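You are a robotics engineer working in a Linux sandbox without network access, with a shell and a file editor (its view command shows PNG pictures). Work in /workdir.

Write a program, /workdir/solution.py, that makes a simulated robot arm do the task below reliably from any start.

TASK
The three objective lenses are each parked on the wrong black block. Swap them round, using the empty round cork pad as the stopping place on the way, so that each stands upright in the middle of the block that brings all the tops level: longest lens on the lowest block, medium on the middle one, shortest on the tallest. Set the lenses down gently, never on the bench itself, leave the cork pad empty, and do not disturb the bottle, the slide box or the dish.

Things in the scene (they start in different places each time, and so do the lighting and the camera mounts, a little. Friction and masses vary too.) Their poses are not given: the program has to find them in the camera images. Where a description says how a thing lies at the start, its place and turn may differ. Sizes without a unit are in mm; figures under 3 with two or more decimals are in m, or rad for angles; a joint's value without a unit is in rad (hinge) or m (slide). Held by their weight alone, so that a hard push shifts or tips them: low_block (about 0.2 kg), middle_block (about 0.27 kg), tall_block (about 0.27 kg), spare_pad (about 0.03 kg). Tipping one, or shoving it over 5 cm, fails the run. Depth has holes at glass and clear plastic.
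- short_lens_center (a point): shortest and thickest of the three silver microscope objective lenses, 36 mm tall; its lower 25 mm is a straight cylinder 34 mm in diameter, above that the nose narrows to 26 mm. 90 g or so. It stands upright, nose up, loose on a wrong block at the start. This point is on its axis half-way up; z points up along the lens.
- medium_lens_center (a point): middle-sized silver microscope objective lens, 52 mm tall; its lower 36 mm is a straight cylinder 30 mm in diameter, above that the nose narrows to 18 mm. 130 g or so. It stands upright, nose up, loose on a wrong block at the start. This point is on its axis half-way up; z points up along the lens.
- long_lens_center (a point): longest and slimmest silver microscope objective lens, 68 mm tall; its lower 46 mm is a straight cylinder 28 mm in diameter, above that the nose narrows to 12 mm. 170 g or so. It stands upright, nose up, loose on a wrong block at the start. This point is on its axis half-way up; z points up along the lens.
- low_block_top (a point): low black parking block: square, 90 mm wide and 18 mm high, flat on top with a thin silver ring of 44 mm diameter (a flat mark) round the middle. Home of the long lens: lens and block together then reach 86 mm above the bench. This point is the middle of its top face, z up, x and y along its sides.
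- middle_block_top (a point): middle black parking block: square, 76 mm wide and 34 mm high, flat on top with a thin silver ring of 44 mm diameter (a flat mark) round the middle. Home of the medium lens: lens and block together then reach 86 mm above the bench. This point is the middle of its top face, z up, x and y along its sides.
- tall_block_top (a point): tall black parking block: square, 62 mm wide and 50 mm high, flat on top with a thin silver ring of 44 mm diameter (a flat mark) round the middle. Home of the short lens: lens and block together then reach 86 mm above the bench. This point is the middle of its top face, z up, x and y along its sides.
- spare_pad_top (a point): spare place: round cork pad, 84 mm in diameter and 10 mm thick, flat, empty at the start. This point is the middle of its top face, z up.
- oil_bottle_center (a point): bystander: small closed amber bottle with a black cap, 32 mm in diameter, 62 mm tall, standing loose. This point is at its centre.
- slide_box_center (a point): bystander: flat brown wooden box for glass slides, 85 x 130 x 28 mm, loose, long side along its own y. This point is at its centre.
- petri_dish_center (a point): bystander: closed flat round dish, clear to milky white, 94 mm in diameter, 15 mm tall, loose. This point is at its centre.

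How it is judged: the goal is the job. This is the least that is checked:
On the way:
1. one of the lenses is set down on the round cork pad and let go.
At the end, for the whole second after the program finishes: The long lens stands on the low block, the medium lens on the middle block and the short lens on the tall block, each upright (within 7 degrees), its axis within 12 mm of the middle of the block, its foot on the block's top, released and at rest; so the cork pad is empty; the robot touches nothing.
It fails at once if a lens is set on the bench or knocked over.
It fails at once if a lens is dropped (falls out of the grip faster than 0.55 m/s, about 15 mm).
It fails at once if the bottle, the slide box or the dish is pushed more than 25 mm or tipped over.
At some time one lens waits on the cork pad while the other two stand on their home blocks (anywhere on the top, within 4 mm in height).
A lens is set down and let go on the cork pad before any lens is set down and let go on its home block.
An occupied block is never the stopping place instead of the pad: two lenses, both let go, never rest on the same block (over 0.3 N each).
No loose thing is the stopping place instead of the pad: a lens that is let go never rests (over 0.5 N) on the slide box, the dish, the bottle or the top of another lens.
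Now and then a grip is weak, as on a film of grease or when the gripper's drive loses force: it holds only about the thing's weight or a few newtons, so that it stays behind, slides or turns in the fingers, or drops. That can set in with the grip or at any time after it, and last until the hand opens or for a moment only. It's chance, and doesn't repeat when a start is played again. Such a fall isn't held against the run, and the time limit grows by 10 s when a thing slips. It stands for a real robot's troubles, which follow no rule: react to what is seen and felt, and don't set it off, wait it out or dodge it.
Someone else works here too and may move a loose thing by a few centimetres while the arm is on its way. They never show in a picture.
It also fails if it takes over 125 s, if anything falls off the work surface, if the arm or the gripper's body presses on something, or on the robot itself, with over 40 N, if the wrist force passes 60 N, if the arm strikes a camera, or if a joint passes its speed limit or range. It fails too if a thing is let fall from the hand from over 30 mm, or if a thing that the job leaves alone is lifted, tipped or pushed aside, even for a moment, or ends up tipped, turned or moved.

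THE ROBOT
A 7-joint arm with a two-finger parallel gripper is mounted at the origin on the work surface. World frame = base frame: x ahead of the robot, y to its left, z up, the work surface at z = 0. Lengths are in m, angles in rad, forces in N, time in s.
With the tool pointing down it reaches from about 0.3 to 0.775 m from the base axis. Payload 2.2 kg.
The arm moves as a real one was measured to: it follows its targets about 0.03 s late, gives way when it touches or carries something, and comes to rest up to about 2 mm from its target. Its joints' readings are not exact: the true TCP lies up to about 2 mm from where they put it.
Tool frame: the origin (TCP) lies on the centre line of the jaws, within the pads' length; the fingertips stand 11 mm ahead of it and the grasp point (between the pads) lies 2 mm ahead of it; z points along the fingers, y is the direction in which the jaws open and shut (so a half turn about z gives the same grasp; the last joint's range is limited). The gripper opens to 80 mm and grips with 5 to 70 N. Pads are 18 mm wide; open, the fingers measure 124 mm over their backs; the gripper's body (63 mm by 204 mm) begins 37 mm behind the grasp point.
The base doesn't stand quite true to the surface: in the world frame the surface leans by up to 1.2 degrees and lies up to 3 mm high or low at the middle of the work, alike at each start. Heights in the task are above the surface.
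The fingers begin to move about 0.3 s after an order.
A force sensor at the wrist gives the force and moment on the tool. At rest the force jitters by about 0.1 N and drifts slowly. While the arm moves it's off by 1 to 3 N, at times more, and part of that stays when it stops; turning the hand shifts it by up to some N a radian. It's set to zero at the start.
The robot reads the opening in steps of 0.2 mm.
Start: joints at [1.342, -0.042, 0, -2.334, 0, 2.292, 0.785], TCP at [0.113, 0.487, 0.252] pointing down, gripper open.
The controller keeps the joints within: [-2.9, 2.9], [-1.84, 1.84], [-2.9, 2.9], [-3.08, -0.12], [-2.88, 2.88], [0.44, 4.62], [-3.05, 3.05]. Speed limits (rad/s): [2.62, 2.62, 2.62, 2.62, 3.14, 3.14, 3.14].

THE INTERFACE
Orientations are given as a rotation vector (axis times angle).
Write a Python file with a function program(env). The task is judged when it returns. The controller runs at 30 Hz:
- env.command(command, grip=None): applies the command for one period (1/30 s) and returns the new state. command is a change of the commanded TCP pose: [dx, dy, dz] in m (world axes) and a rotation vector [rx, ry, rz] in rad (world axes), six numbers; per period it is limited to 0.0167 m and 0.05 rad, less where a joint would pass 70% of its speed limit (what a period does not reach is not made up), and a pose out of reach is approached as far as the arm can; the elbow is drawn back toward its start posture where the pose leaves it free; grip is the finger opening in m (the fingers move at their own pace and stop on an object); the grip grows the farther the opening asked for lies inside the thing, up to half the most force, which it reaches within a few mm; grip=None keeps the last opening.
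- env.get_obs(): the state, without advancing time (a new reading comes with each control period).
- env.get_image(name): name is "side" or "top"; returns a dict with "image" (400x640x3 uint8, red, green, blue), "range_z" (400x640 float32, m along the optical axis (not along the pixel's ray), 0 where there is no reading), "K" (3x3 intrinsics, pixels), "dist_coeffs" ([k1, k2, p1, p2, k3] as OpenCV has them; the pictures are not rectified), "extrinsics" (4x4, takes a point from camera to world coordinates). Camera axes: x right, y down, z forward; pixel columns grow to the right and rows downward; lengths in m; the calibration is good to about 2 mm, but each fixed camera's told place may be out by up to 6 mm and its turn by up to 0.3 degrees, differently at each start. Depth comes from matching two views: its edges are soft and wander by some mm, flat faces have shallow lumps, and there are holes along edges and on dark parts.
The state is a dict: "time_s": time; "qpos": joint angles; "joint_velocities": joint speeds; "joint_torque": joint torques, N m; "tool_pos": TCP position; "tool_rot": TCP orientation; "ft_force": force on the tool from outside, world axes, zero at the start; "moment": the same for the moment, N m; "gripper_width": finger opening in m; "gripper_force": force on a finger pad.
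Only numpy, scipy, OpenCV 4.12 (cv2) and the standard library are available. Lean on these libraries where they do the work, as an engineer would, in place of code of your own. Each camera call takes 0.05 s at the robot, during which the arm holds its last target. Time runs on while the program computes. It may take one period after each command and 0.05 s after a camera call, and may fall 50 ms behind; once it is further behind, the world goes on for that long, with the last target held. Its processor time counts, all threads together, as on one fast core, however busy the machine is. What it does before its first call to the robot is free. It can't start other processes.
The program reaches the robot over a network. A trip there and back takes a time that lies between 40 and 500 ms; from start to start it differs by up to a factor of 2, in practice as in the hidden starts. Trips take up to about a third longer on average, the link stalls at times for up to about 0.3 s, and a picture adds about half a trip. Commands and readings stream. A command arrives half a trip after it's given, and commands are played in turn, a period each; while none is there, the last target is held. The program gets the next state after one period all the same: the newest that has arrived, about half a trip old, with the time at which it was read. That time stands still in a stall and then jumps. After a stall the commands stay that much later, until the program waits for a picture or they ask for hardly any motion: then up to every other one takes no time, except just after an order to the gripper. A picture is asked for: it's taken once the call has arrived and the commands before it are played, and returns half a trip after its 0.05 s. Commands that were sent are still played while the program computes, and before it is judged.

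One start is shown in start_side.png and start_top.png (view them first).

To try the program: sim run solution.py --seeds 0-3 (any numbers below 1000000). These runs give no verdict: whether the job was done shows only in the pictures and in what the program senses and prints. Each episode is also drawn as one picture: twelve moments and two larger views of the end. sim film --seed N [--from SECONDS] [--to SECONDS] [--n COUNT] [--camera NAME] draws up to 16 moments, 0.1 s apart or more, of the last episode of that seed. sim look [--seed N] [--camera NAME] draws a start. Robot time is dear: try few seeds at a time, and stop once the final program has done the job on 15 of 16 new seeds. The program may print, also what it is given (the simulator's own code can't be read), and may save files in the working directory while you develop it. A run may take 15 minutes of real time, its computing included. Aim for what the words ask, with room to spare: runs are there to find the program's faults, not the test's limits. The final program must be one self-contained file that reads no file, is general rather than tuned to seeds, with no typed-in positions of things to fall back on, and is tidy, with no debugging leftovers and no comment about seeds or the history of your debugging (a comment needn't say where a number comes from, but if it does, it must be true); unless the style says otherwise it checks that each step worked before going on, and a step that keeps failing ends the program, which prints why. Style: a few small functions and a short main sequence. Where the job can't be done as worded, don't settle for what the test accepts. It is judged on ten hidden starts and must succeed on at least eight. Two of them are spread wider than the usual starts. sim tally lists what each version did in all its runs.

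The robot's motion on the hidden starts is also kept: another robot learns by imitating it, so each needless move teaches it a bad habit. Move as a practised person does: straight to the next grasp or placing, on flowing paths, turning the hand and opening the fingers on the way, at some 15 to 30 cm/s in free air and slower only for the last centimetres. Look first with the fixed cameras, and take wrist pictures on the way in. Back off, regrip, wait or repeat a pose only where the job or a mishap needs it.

View /workdir/start_side.png

View /workdir/start_top.png

```bash
cd /workdir; ls -la; sim --help; sim run --help; sim look --help; sim film --help; nproc; python3 -c "import numpy,scipy,cv2;print(numpy.__version__,scipy.__version__)"; python3 -c "import matplotlib"
```

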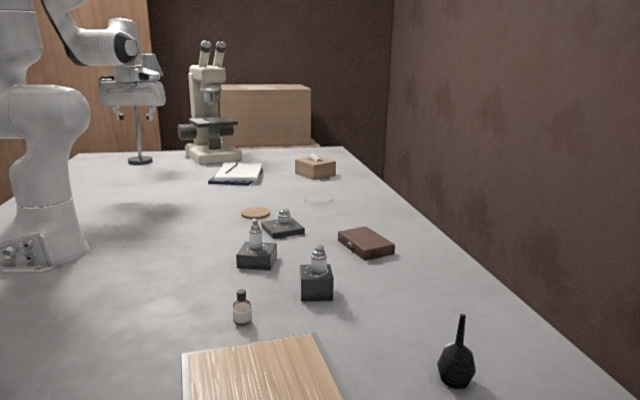

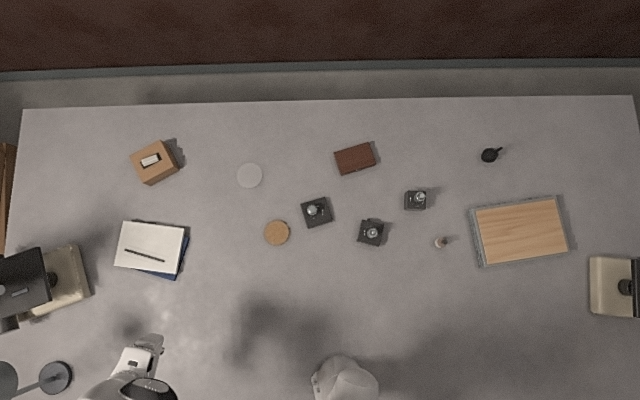

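```text
total 660
drwxr-xr-x  3 agent agent   4096 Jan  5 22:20 .
drwxr-xr-x 23 root  root    4096 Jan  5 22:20 ..
drwxr-xr-x  2 agent agent   4096 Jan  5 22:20 pics
-rw-r--r--  1 agent agent 322232 Jan  1  1970 start_side.png
-rw-r--r--  1 agent agent 336158 Jan  1  1970 start_top.png
usage: sim [-h] {run,look,film,tally} ...

positional arguments:
  {run,look,film,tally}

options:
  -h, --help            show this help message and exit
usage: sim run [-h] [--seeds SEEDS] [--film] program

positional arguments:
  program

options:
  -h, --help     show this help message and exit
  --seeds SEEDS
  --film
usage: sim look [-h] [--seed SEED] [--camera CAMERA]

options:
  -h, --help       show this help message and exit
  --seed SEED
  --camera CAMERA
usage: sim film [-h] [--seed SEED] [--from START] [--to STOP] [--n N]
                [--camera CAMERA]

options:
  -h, --help       show this help message and exit
  --seed SEED
  --from START
  --to STOP
  --n N
  --camera CAMERA
4
2.3.5 1.16.1
Traceback (most recent call last):
  File "<string>", line 1, in <module>
    import matplotlib
ModuleNotFoundError: No module named 'matplotlib'
```

```bash
cd /workdir; mkdir -p data; cat > grab.py <<'E'
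import pickle, time, os
def program(env):
    o=env.get_obs(); print(o)
    ims=[]
    for k in range(2):
        for n in ("top","side"):
            ims.append((n,env.get_image(n))); print(n,env.get_obs()["time_s"])
    k=len(os.listdir("/workdir/data"))
    pickle.dump((o,ims),open("/workdir/data/g%d_%d.pkl"%(k,int(ims[0][1]["image"].sum())%10000),"wb"))
E
time sim run grab.py --seeds 0-5; ls data pics; sim look --seed 7; sim tally
```

```text
seed 0: ran (1.92 s)
  peaks (forces smoothed over 0.04 s; joint_speed as a share of its limit): {'wrist_N': 0.03, 'joint_speed': 0.0}
  printed:
    {'time_s': 0.0, 'qpos': array([ 1.34189740e+00, -4.27789133e-02,  1.05695193e-04, -2.33616838e+00,
           -7.19237506e-06,  2.29224986e+00,  7.85405687e-01]), 'joint_velocities': array([-0.00282205, -0.00084062, -0.00244364, -0.00037545,  0.00086284,
            0.00407717,  0.00055933]), 'joint_torque': array([  0.17248325, -26.60226263,   0.15028876,  21.57841738,
             0.47891511,   2.52813099,  -0.06933474]), 'tool_pos': array([0.11323647, 0.48625811, 0.25187015]), 'tool_rot': array([ 2.45993590e+00,  1.95289974e+00, -1.39199221e-03]), 'ft_force': array([0., 0., 0.]), 'moment': array([-0.00265125, -0.00171493, -0.00398791]), 'gripper_force': 0.0, 'gripper_width': 0.080523}
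    top 0.1167
    side 0.2583
    top 0.45
    side 0.5917
seed 1: ran (1.77 s)
  peaks (forces smoothed over 0.04 s; joint_speed as a share of its limit): {'wrist_N': 0.03, 'joint_speed': 0.0}
  printed:
    {'time_s': 0.0, 'qpos': array([ 1.34190095e+00, -4.27756574e-02,  1.00740738e-04, -2.33617191e+00,
           -6.18880126e-06,  2.29225925e+00,  7.85398665e-01]), 'joint_velocities': array([-0.00240718,  0.000213  ,  0.0029691 ,  0.00207888,  0.00121897,
            0.00192369,  0.00137213]), 'joint_torque': array([  0.17338935, -26.5955204 ,   0.15353   ,  21.58644325,
             0.484921  ,   2.53072047,  -0.06944031]), 'tool_pos': array([0.11323709, 0.48625825, 0.25186783]), 'tool_rot': array([ 2.45993292e+00,  1.95290733e+00, -1.38973678e-03]), 'ft_force': array([0., 0., 0.]), 'moment': array([ 0.0039353 , -0.0090038 ,  0.00266386]), 'gripper_force': 0.0, 'gripper_width': 0.080523}
    top 0.0917
    side 0.2083
    top 0.3333
    side 0.45
seed 2: ran (1.77 s)
  peaks (forces smoothed over 0.04 s; joint_speed as a share of its limit): {'wrist_N': 0.03, 'joint_speed': 0.0}
  printed:
    {'time_s': 0.0, 'qpos': array([ 1.34190573e+00, -4.27755358e-02,  1.03025644e-04, -2.33616871e+00,
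           -1.00539755e-05,  2.29226210e+00,  7.85401032e-01]), 'joint_velocities': array([ 0.00178354,  0.00134495,  0.00160615, -0.00244375,  0.00086874,
            0.00047609,  0.00049516]), 'joint_torque': array([  0.17236162, -26.601709  ,   0.1434532 ,  21.57834384,
             0.48076221,   2.52858857,  -0.07662753]), 'tool_pos': array([0.11323446, 0.48626078, 0.25186939]), 'tool_rot': array([ 2.45992689e+00,  1.95291708e+00, -1.37950630e-03]), 'ft_force': array([0., 0., 0.]), 'moment': array([ 0.00099109,  0.0051706 , -0.0028161 ]), 'gripper_force': 0.0, 'gripper_width': 0.080523}
    top 0.0917
    side 0.2167
    top 0.3333
    side 0.4583
seed 3: ran (1.82 s)
  peaks (forces smoothed over 0.04 s; joint_speed as a share of its limit): {'wrist_N': 0.03, 'joint_speed': 0.0}
  printed:
    {'time_s': 0.0, 'qpos': array([ 1.34190229e+00, -4.27761751e-02,  9.94773004e-05, -2.33616911e+00,
           -1.40734066e-06,  2.29225738e+00,  7.85402153e-01]), 'joint_velocities': array([ 0.00030264,  0.00190487, -0.00065392, -0.00178319, -0.00050575,
           -0.00195601,  0.00012518]), 'joint_torque': array([  0.17920674, -26.59882984,   0.14697325,  21.57218648,
             0.48058693,   2.53250193,  -0.06803318]), 'tool_pos': array([0.11323677, 0.48625912, 0.25186912]), 'tool_rot': array([ 2.45994227e+00,  1.95290157e+00, -1.39151328e-03]), 'ft_force': array([0., 0., 0.]), 'moment': array([-0.00261912, -0.00364104, -0.00556779]), 'gripper_force': 0.0, 'gripper_width': 0.080523}
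    top 0.1
    side 0.2333
    top 0.3667
    side 0.4917
seed 4: ran (1.76 s)
  peaks (forces smoothed over 0.04 s; joint_speed as a share of its limit): {'wrist_N': 0.03, 'joint_speed': 0.0}
  printed:
    {'time_s': 0.0, 'qpos': array([ 1.34190179e+00, -4.27755079e-02,  1.02022443e-04, -2.33616626e+00,
           -5.44772458e-06,  2.29225714e+00,  7.85394443e-01]), 'joint_velocities': array([-0.00080527, -0.0009255 , -0.00139651,  0.00029365,  0.00058234,
           -0.0007981 ,  0.00011783]), 'joint_torque': array([  0.17478119, -26.60716552,   0.14450942,  21.57958029,
             0.4775198 ,   2.53746458,  -0.07826083]), 'tool_pos': array([0.11323641, 0.48626027, 0.25187   ]), 'tool_rot': array([ 2.45992916e+00,  1.95291608e+00, -1.38606369e-03]), 'ft_force': array([0., 0., 0.]), 'moment': array([ 0.01034171, -0.00742785,  0.01110581]), 'gripper_force': 0.0, 'gripper_width': 0.080523}
    top 0.1
    side 0.2083
    top 0.325
    side 0.4417
seed 5: ran (1.82 s)
  peaks (forces smoothed over 0.04 s; joint_speed as a share of its limit): {'wrist_N': 0.03, 'joint_speed': 0.0}
  printed:
    {'time_s': 0.0, 'qpos': array([ 1.34190255e+00, -4.27792749e-02,  1.01098683e-04, -2.33617453e+00,
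           -4.77284632e-06,  2.29225267e+00,  7.85393367e-01]), 'joint_velocities': array([-0.00137653, -0.0021805 ,  0.00076868, -0.00041968,  0.00074478,
           -0.00380798, -0.00152706]), 'joint_torque': array([  0.17759336, -26.60880309,   0.15068878,  21.56908307,
             0.47630315,   2.52691415,  -0.06658334]), 'tool_pos': array([0.11323552, 0.48625643, 0.25186793]), 'tool_rot': array([ 2.45992467e+00,  1.95291346e+00, -1.39761937e-03]), 'ft_force': array([0., 0., 0.]), 'moment': array([-0.00087399,  0.0023394 ,  0.00375009]), 'gripper_force': 0.0, 'gripper_width': 0.080523}
    top 0.1
    side 0.2417
    top 0.3667
    side 0.5
6 run
data:
g0_8101.pkl
g1_7190.pkl
g2_9687.pkl
g3_9086.pkl
g4_5975.pkl
g5_2770.pkl

pics:
picture: /workdir/pics/look_1.png
version 1, grab.py: 6 runs, on seeds 0-5; peak wrist force 0 N, highest fall 0 mm, largest shift of a thing to be left alone 0 mm
The program as it stands hasn't run.

real	0m7.352s
user	0m0.019s
sys	0m0.007s
```

```bash
cd /workdir; cat > v.py <<'E'
import pickle,glob,cv2,numpy as np
np.set_printoptions(precision=4,suppress=True)
rows=[];rs=[]
for f in sorted(glob.glob('data/g*.pkl')):
    o,ims=pickle.load(open(f,'rb'))
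    for n,d in ims[:2]:
        if len(rows)<2: print(n,d['K'],d['dist_coeffs'],d['extrinsics'],d.keys(),sep='\n')
    rows.append(cv2.resize(ims[0][1]['image'][100:300,180:500,::-1],None,fx=2.5,fy=2.5,interpolation=cv2.INTER_CUBIC))
    rs.append(cv2.resize(ims[1][1]['image'][160:360,140:460,::-1],None,fx=2.5,fy=2.5,interpolation=cv2.INTER_CUBIC))
cv2.imwrite('a.png',np.vstack([np.hstack(rows[i:i+2]) for i in (0,2,4)]))
cv2.imwrite('b.png',np.vstack([np.hstack(rs[i:i+2]) for i in (0,2,4)]))
E
python3 v.py
```

View /workdir/a.png

View /workdir/b.png

```text
top
[[349.8982   0.     321.6757]
 [  0.     349.8982 195.2348]
 [  0.       0.       1.    ]]
[-0.0297  0.      0.      0.      0.    ]
[[-0.0424 -0.9787  0.2007  0.3649]
 [-0.9991  0.0404 -0.0137  0.0554]
 [ 0.0053 -0.2011 -0.9796  1.2188]
 [ 0.      0.      0.      1.    ]]
dict_keys(['image', 'range_z', 'K', 'dist_coeffs', 'extrinsics'])
side
[[450.4768   0.     313.4822]
 [  0.     450.4768 204.1392]
 [  0.       0.       1.    ]]
[-0.0038  0.      0.      0.      0.    ]
[[ 0.9818 -0.0781  0.1728  0.4066]
 [-0.1887 -0.3095  0.932  -1.0282]
 [-0.0193 -0.9477 -0.3186  0.4395]
 [ 0.      0.      0.      1.    ]]
dict_keys(['image', 'range_z', 'K', 'dist_coeffs', 'extrinsics'])
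top
[[349.8982   0.     321.6757]
 [  0.     349.8982 195.2348]
 [  0.       0.       1.    ]]
[-0.0297  0.      0.      0.      0.    ]
[[ 0.0118 -0.9805  0.1964  0.3761]
 [-0.9991 -0.0197 -0.0384  0.0719]
 [ 0.0415 -0.1958 -0.9798  1.2255]
 [ 0.      0.      0.      1.    ]]
dict_keys(['image', 'range_z', 'K', 'dist_coeffs', 'extrinsics'])
side
[[450.4768   0.     313.4822]
 [  0.     450.4768 204.1392]
 [  0.       0.       1.    ]]
[-0.0038  0.      0.      0.      0.    ]
[[ 0.9808 -0.0484  0.1889  0.4035]
 [-0.1941 -0.3352  0.9219 -1.0248]
 [ 0.0187 -0.9409 -0.3381  0.4616]
 [ 0.      0.      0.      1.    ]]
dict_keys(['image', 'range_z', 'K', 'dist_coeffs', 'extrinsics'])
```

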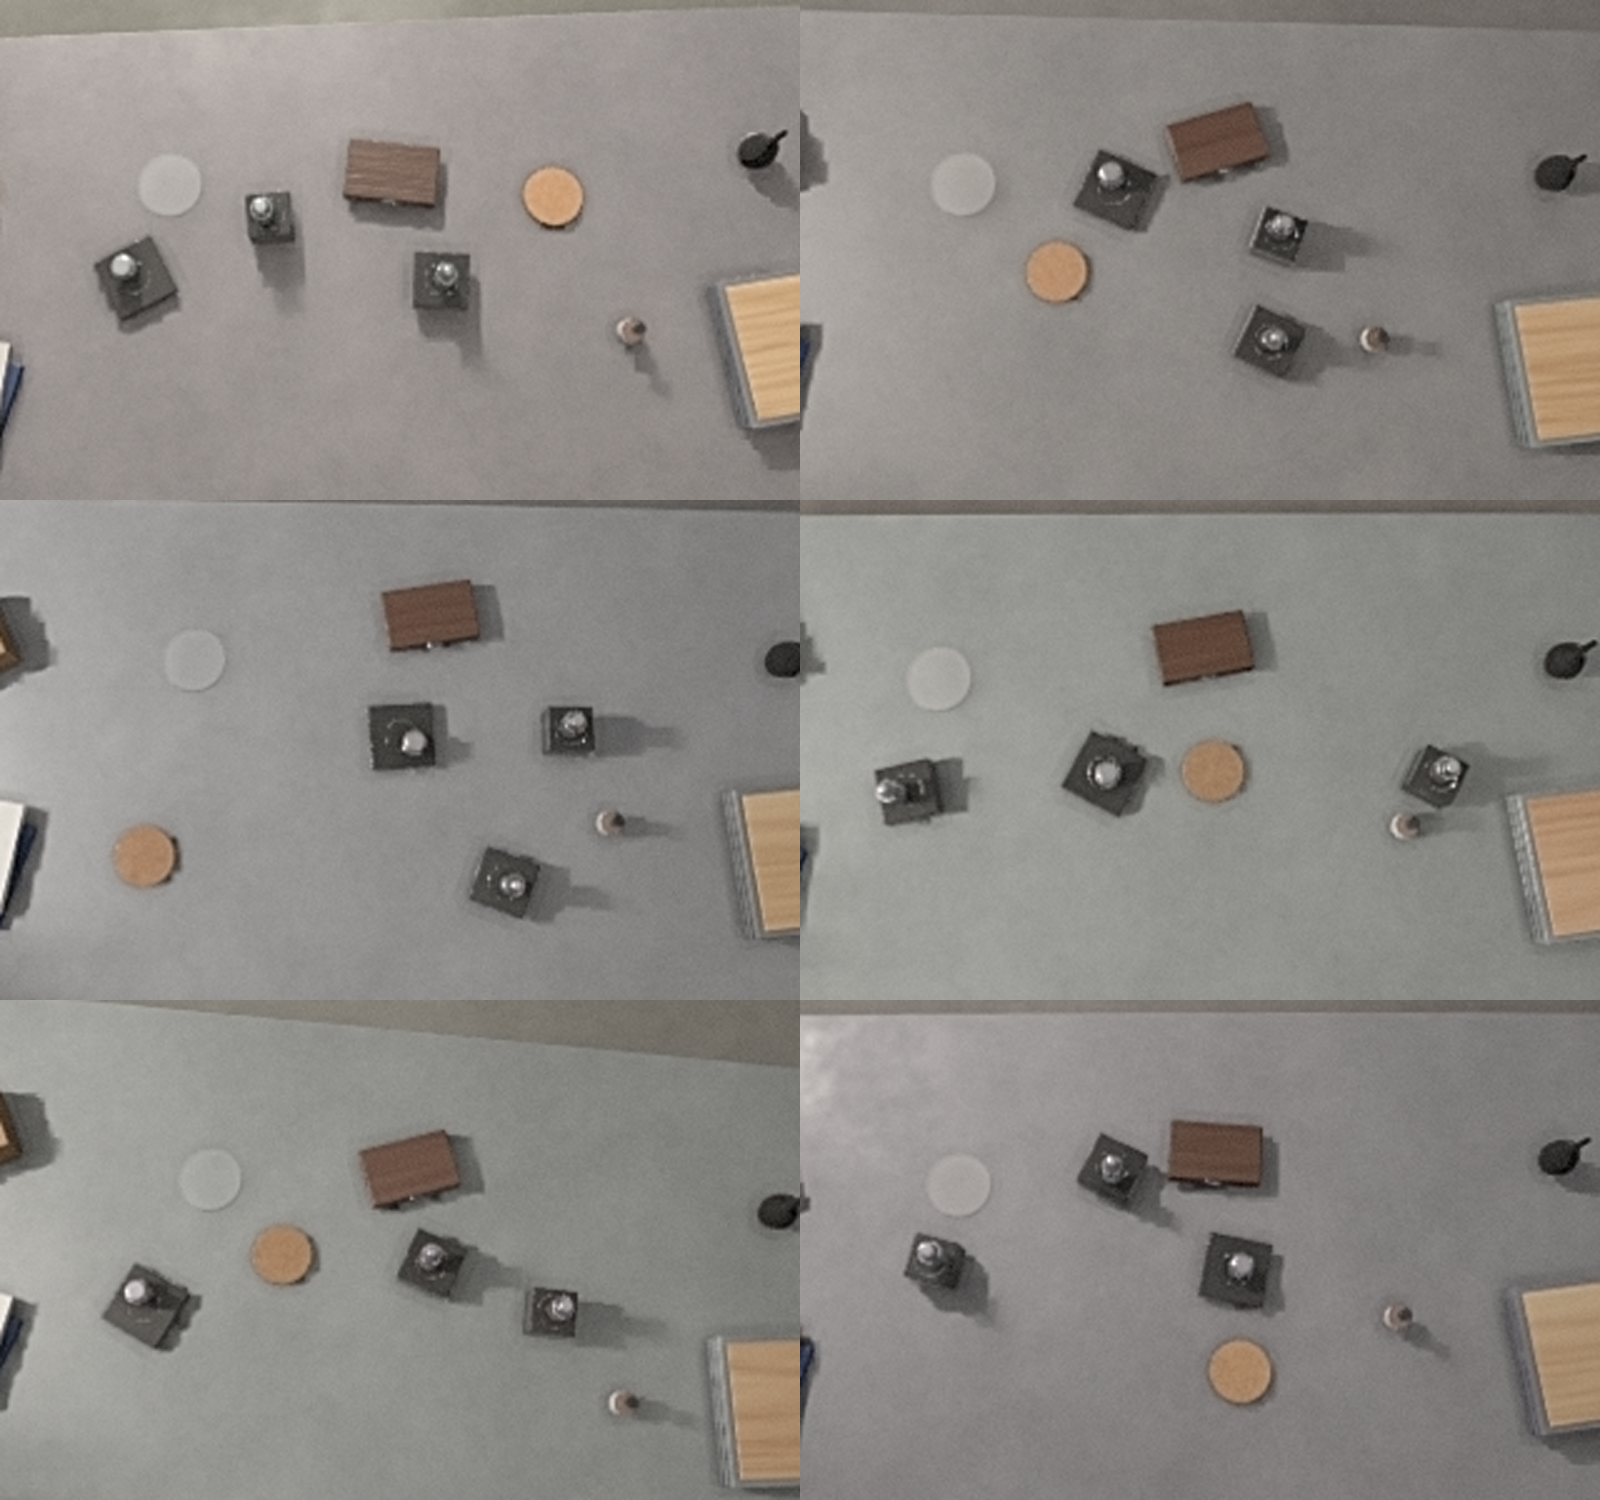

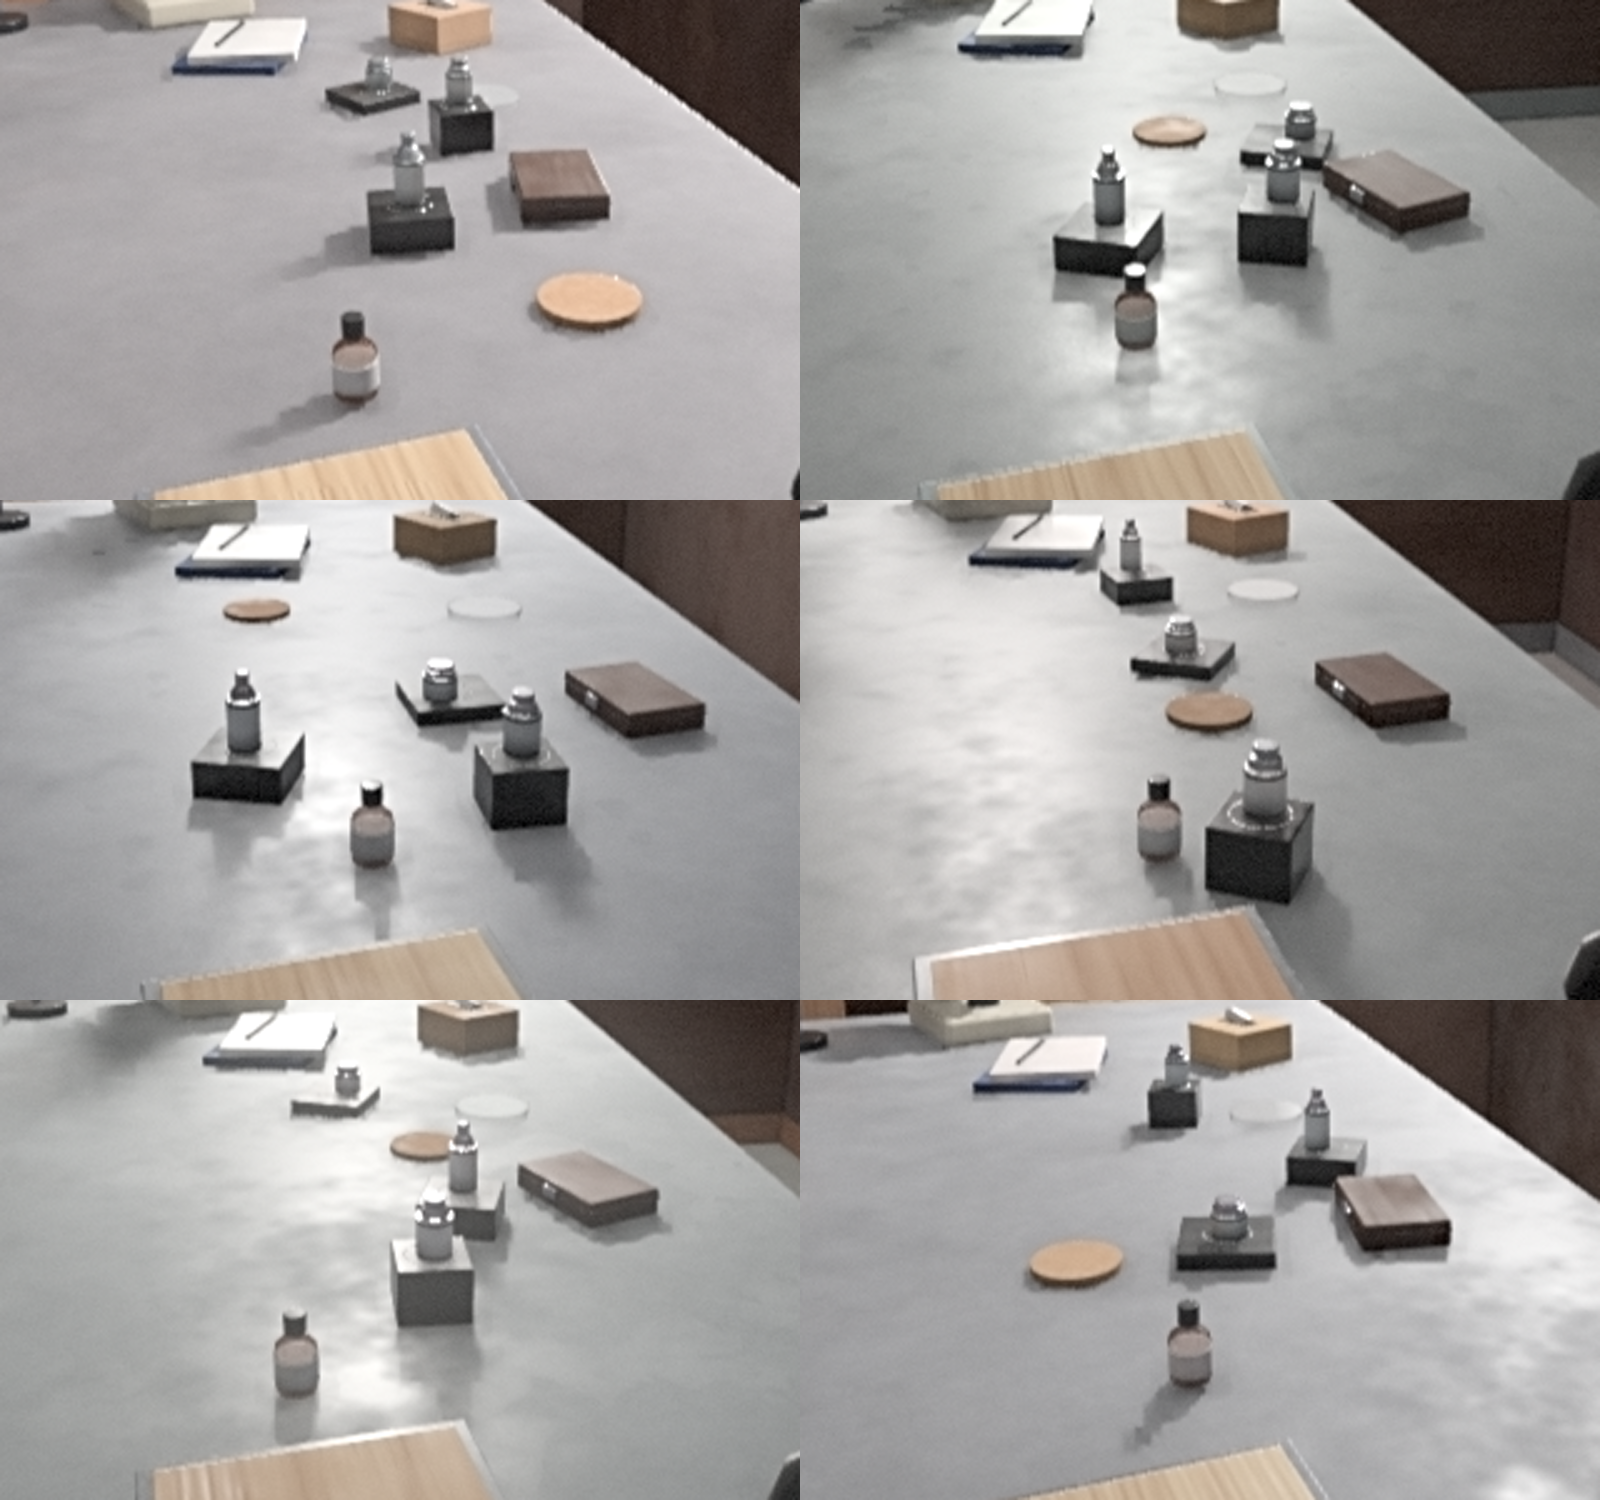

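```bash
cd /workdir; cat > v.py <<'E'
import pickle,glob,cv2,numpy as np
np.set_printoptions(precision=4,suppress=True)
def cloud(d):
    u,v=np.meshgrid(np.arange(640.),np.arange(400.))
    r=cv2.undistortPoints(np.dstack([u,v]).reshape(-1,1,2),d['K'],np.array(d['dist_coeffs'])).reshape(400,640,2)
    P=np.dstack([r,np.ones((400,640))])*d['range_z'][...,None]
    E=d['extrinsics'];return P@E[:3,:3].T+E[:3,3]
out={'top':[],'side':[]}
for f in sorted(glob.glob('data/g*.pkl')):
    o,ims=pickle.load(open(f,'rb'))
    for k,(n,d) in enumerate(ims):
        P=cloud(d);ok=d['range_z']>0
        m=ok&(P[...,0]>.3)&(P[...,0]<.75)&(abs(P[...,1])<.4)&(abs(P[...,2])<.03)
        q=P[m];A=np.c_[q[:,0]-.5,q[:,1],np.ones(len(q))];w=np.ones(len(q),bool)
        for t in(.01,.005,.004,.004):
            c=np.linalg.lstsq(A[w],q[w,2],rcond=None)[0];r=q[:,2]-A@c;w=abs(r)<t
        print(f,n,c,r[w].std(),w.mean())
        h=P[...,2]-(c[0]*(P[...,0]-.5)+c[1]*P[...,1]+c[2])
        im=cv2.applyColorMap(np.clip((h+.01)/.12*255,0,255).astype('u1'),cv2.COLORMAP_TURBO);im[~ok]=0
        if k<2: out[n].append(cv2.resize(im[100:300,180:500] if n=='top' else im[160:360,140:460],None,fx=2.5,fy=2.5,interpolation=cv2.INTER_NEAREST))
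for n,fn in(('top','a.png'),('side','b.png')):
    cv2.imwrite(fn,np.vstack([np.hstack(out[n][i:i+2]) for i in (0,2,4)]))
E
python3 v.py
```

View /workdir/a.png

View /workdir/b.png

```text
data/g0_8101.pkl top [ 0.0013 -0.0095 -0.004 ] 0.001992017215115249 0.7799345692475463
data/g0_8101.pkl side [ 0.0016 -0.0148 -0.0053] 0.001459284995185602 0.8612229817106964
data/g0_8101.pkl top [ 0.0018 -0.0099 -0.004 ] 0.0020037126829552626 0.7813125614239436
data/g0_8101.pkl side [ 0.0032 -0.0149 -0.0054] 0.0015130018635186374 0.8653831914105887
data/g1_7190.pkl top [ 0.0067 -0.0132  0.0079] 0.0019851054228328963 0.8170709264234973
data/g1_7190.pkl side [ 0.0087 -0.0114  0.001 ] 0.0015317796372937421 0.902396612988584
data/g1_7190.pkl top [ 0.0065 -0.0132  0.0078] 0.0019972032783016538 0.820540182513983
data/g1_7190.pkl side [ 0.0077 -0.0123  0.0008] 0.001514064302931351 0.9008971495627816
data/g2_9687.pkl top [ 0.0038 -0.0162  0.0014] 0.0019945537929821388 0.8068605245853729
data/g2_9687.pkl side [ 0.0033 -0.0187 -0.0075] 0.00154543709669406 0.8683097224917524
data/g2_9687.pkl top [ 0.0044 -0.0162  0.0016] 0.0019931708502207122 0.8098594120869089
data/g2_9687.pkl side [ 0.0043 -0.0198 -0.0077] 0.0015176956418319792 0.8752000624585237
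data/g3_9086.pkl top [ 0.003  -0.012   0.0023] 0.0019791245666228503 0.8175564789273368
data/g3_9086.pkl side [-0.0002 -0.0105 -0.0011] 0.00158387920238658 0.8668587428478676
data/g3_9086.pkl top [ 0.0031 -0.0119  0.0024] 0.0019856460093977285 0.8118749562906497
data/g3_9086.pkl side [-0.     -0.0112 -0.0012] 0.001477307929823173 0.8700324412003244
data/g4_5975.pkl top [ 0.0029 -0.0121 -0.005 ] 0.0020108073485836007 0.7776567548923501
data/g4_5975.pkl side [ 0.0017 -0.0112  0.0003] 0.001467084007741396 0.8985941269445138
data/g4_5975.pkl top [ 0.0028 -0.0116 -0.0048] 0.0020125477483906077 0.7832880188508248
data/g4_5975.pkl side [ 0.0023 -0.0108  0.0006] 0.0015076758918053429 0.896418960877665
data/g5_2770.pkl top [ 0.002 -0.013 -0.003] 0.001993427583314965 0.7955395632192098
data/g5_2770.pkl side [ 0.0049 -0.0122  0.0021] 0.001575676289150959 0.8970532962489663
data/g5_2770.pkl top [ 0.0017 -0.0125 -0.0031] 0.0019956276237260797 0.789965077328772
data/g5_2770.pkl side [ 0.0056 -0.0108  0.0024] 0.0015375046723082434 0.8957306751927779
```

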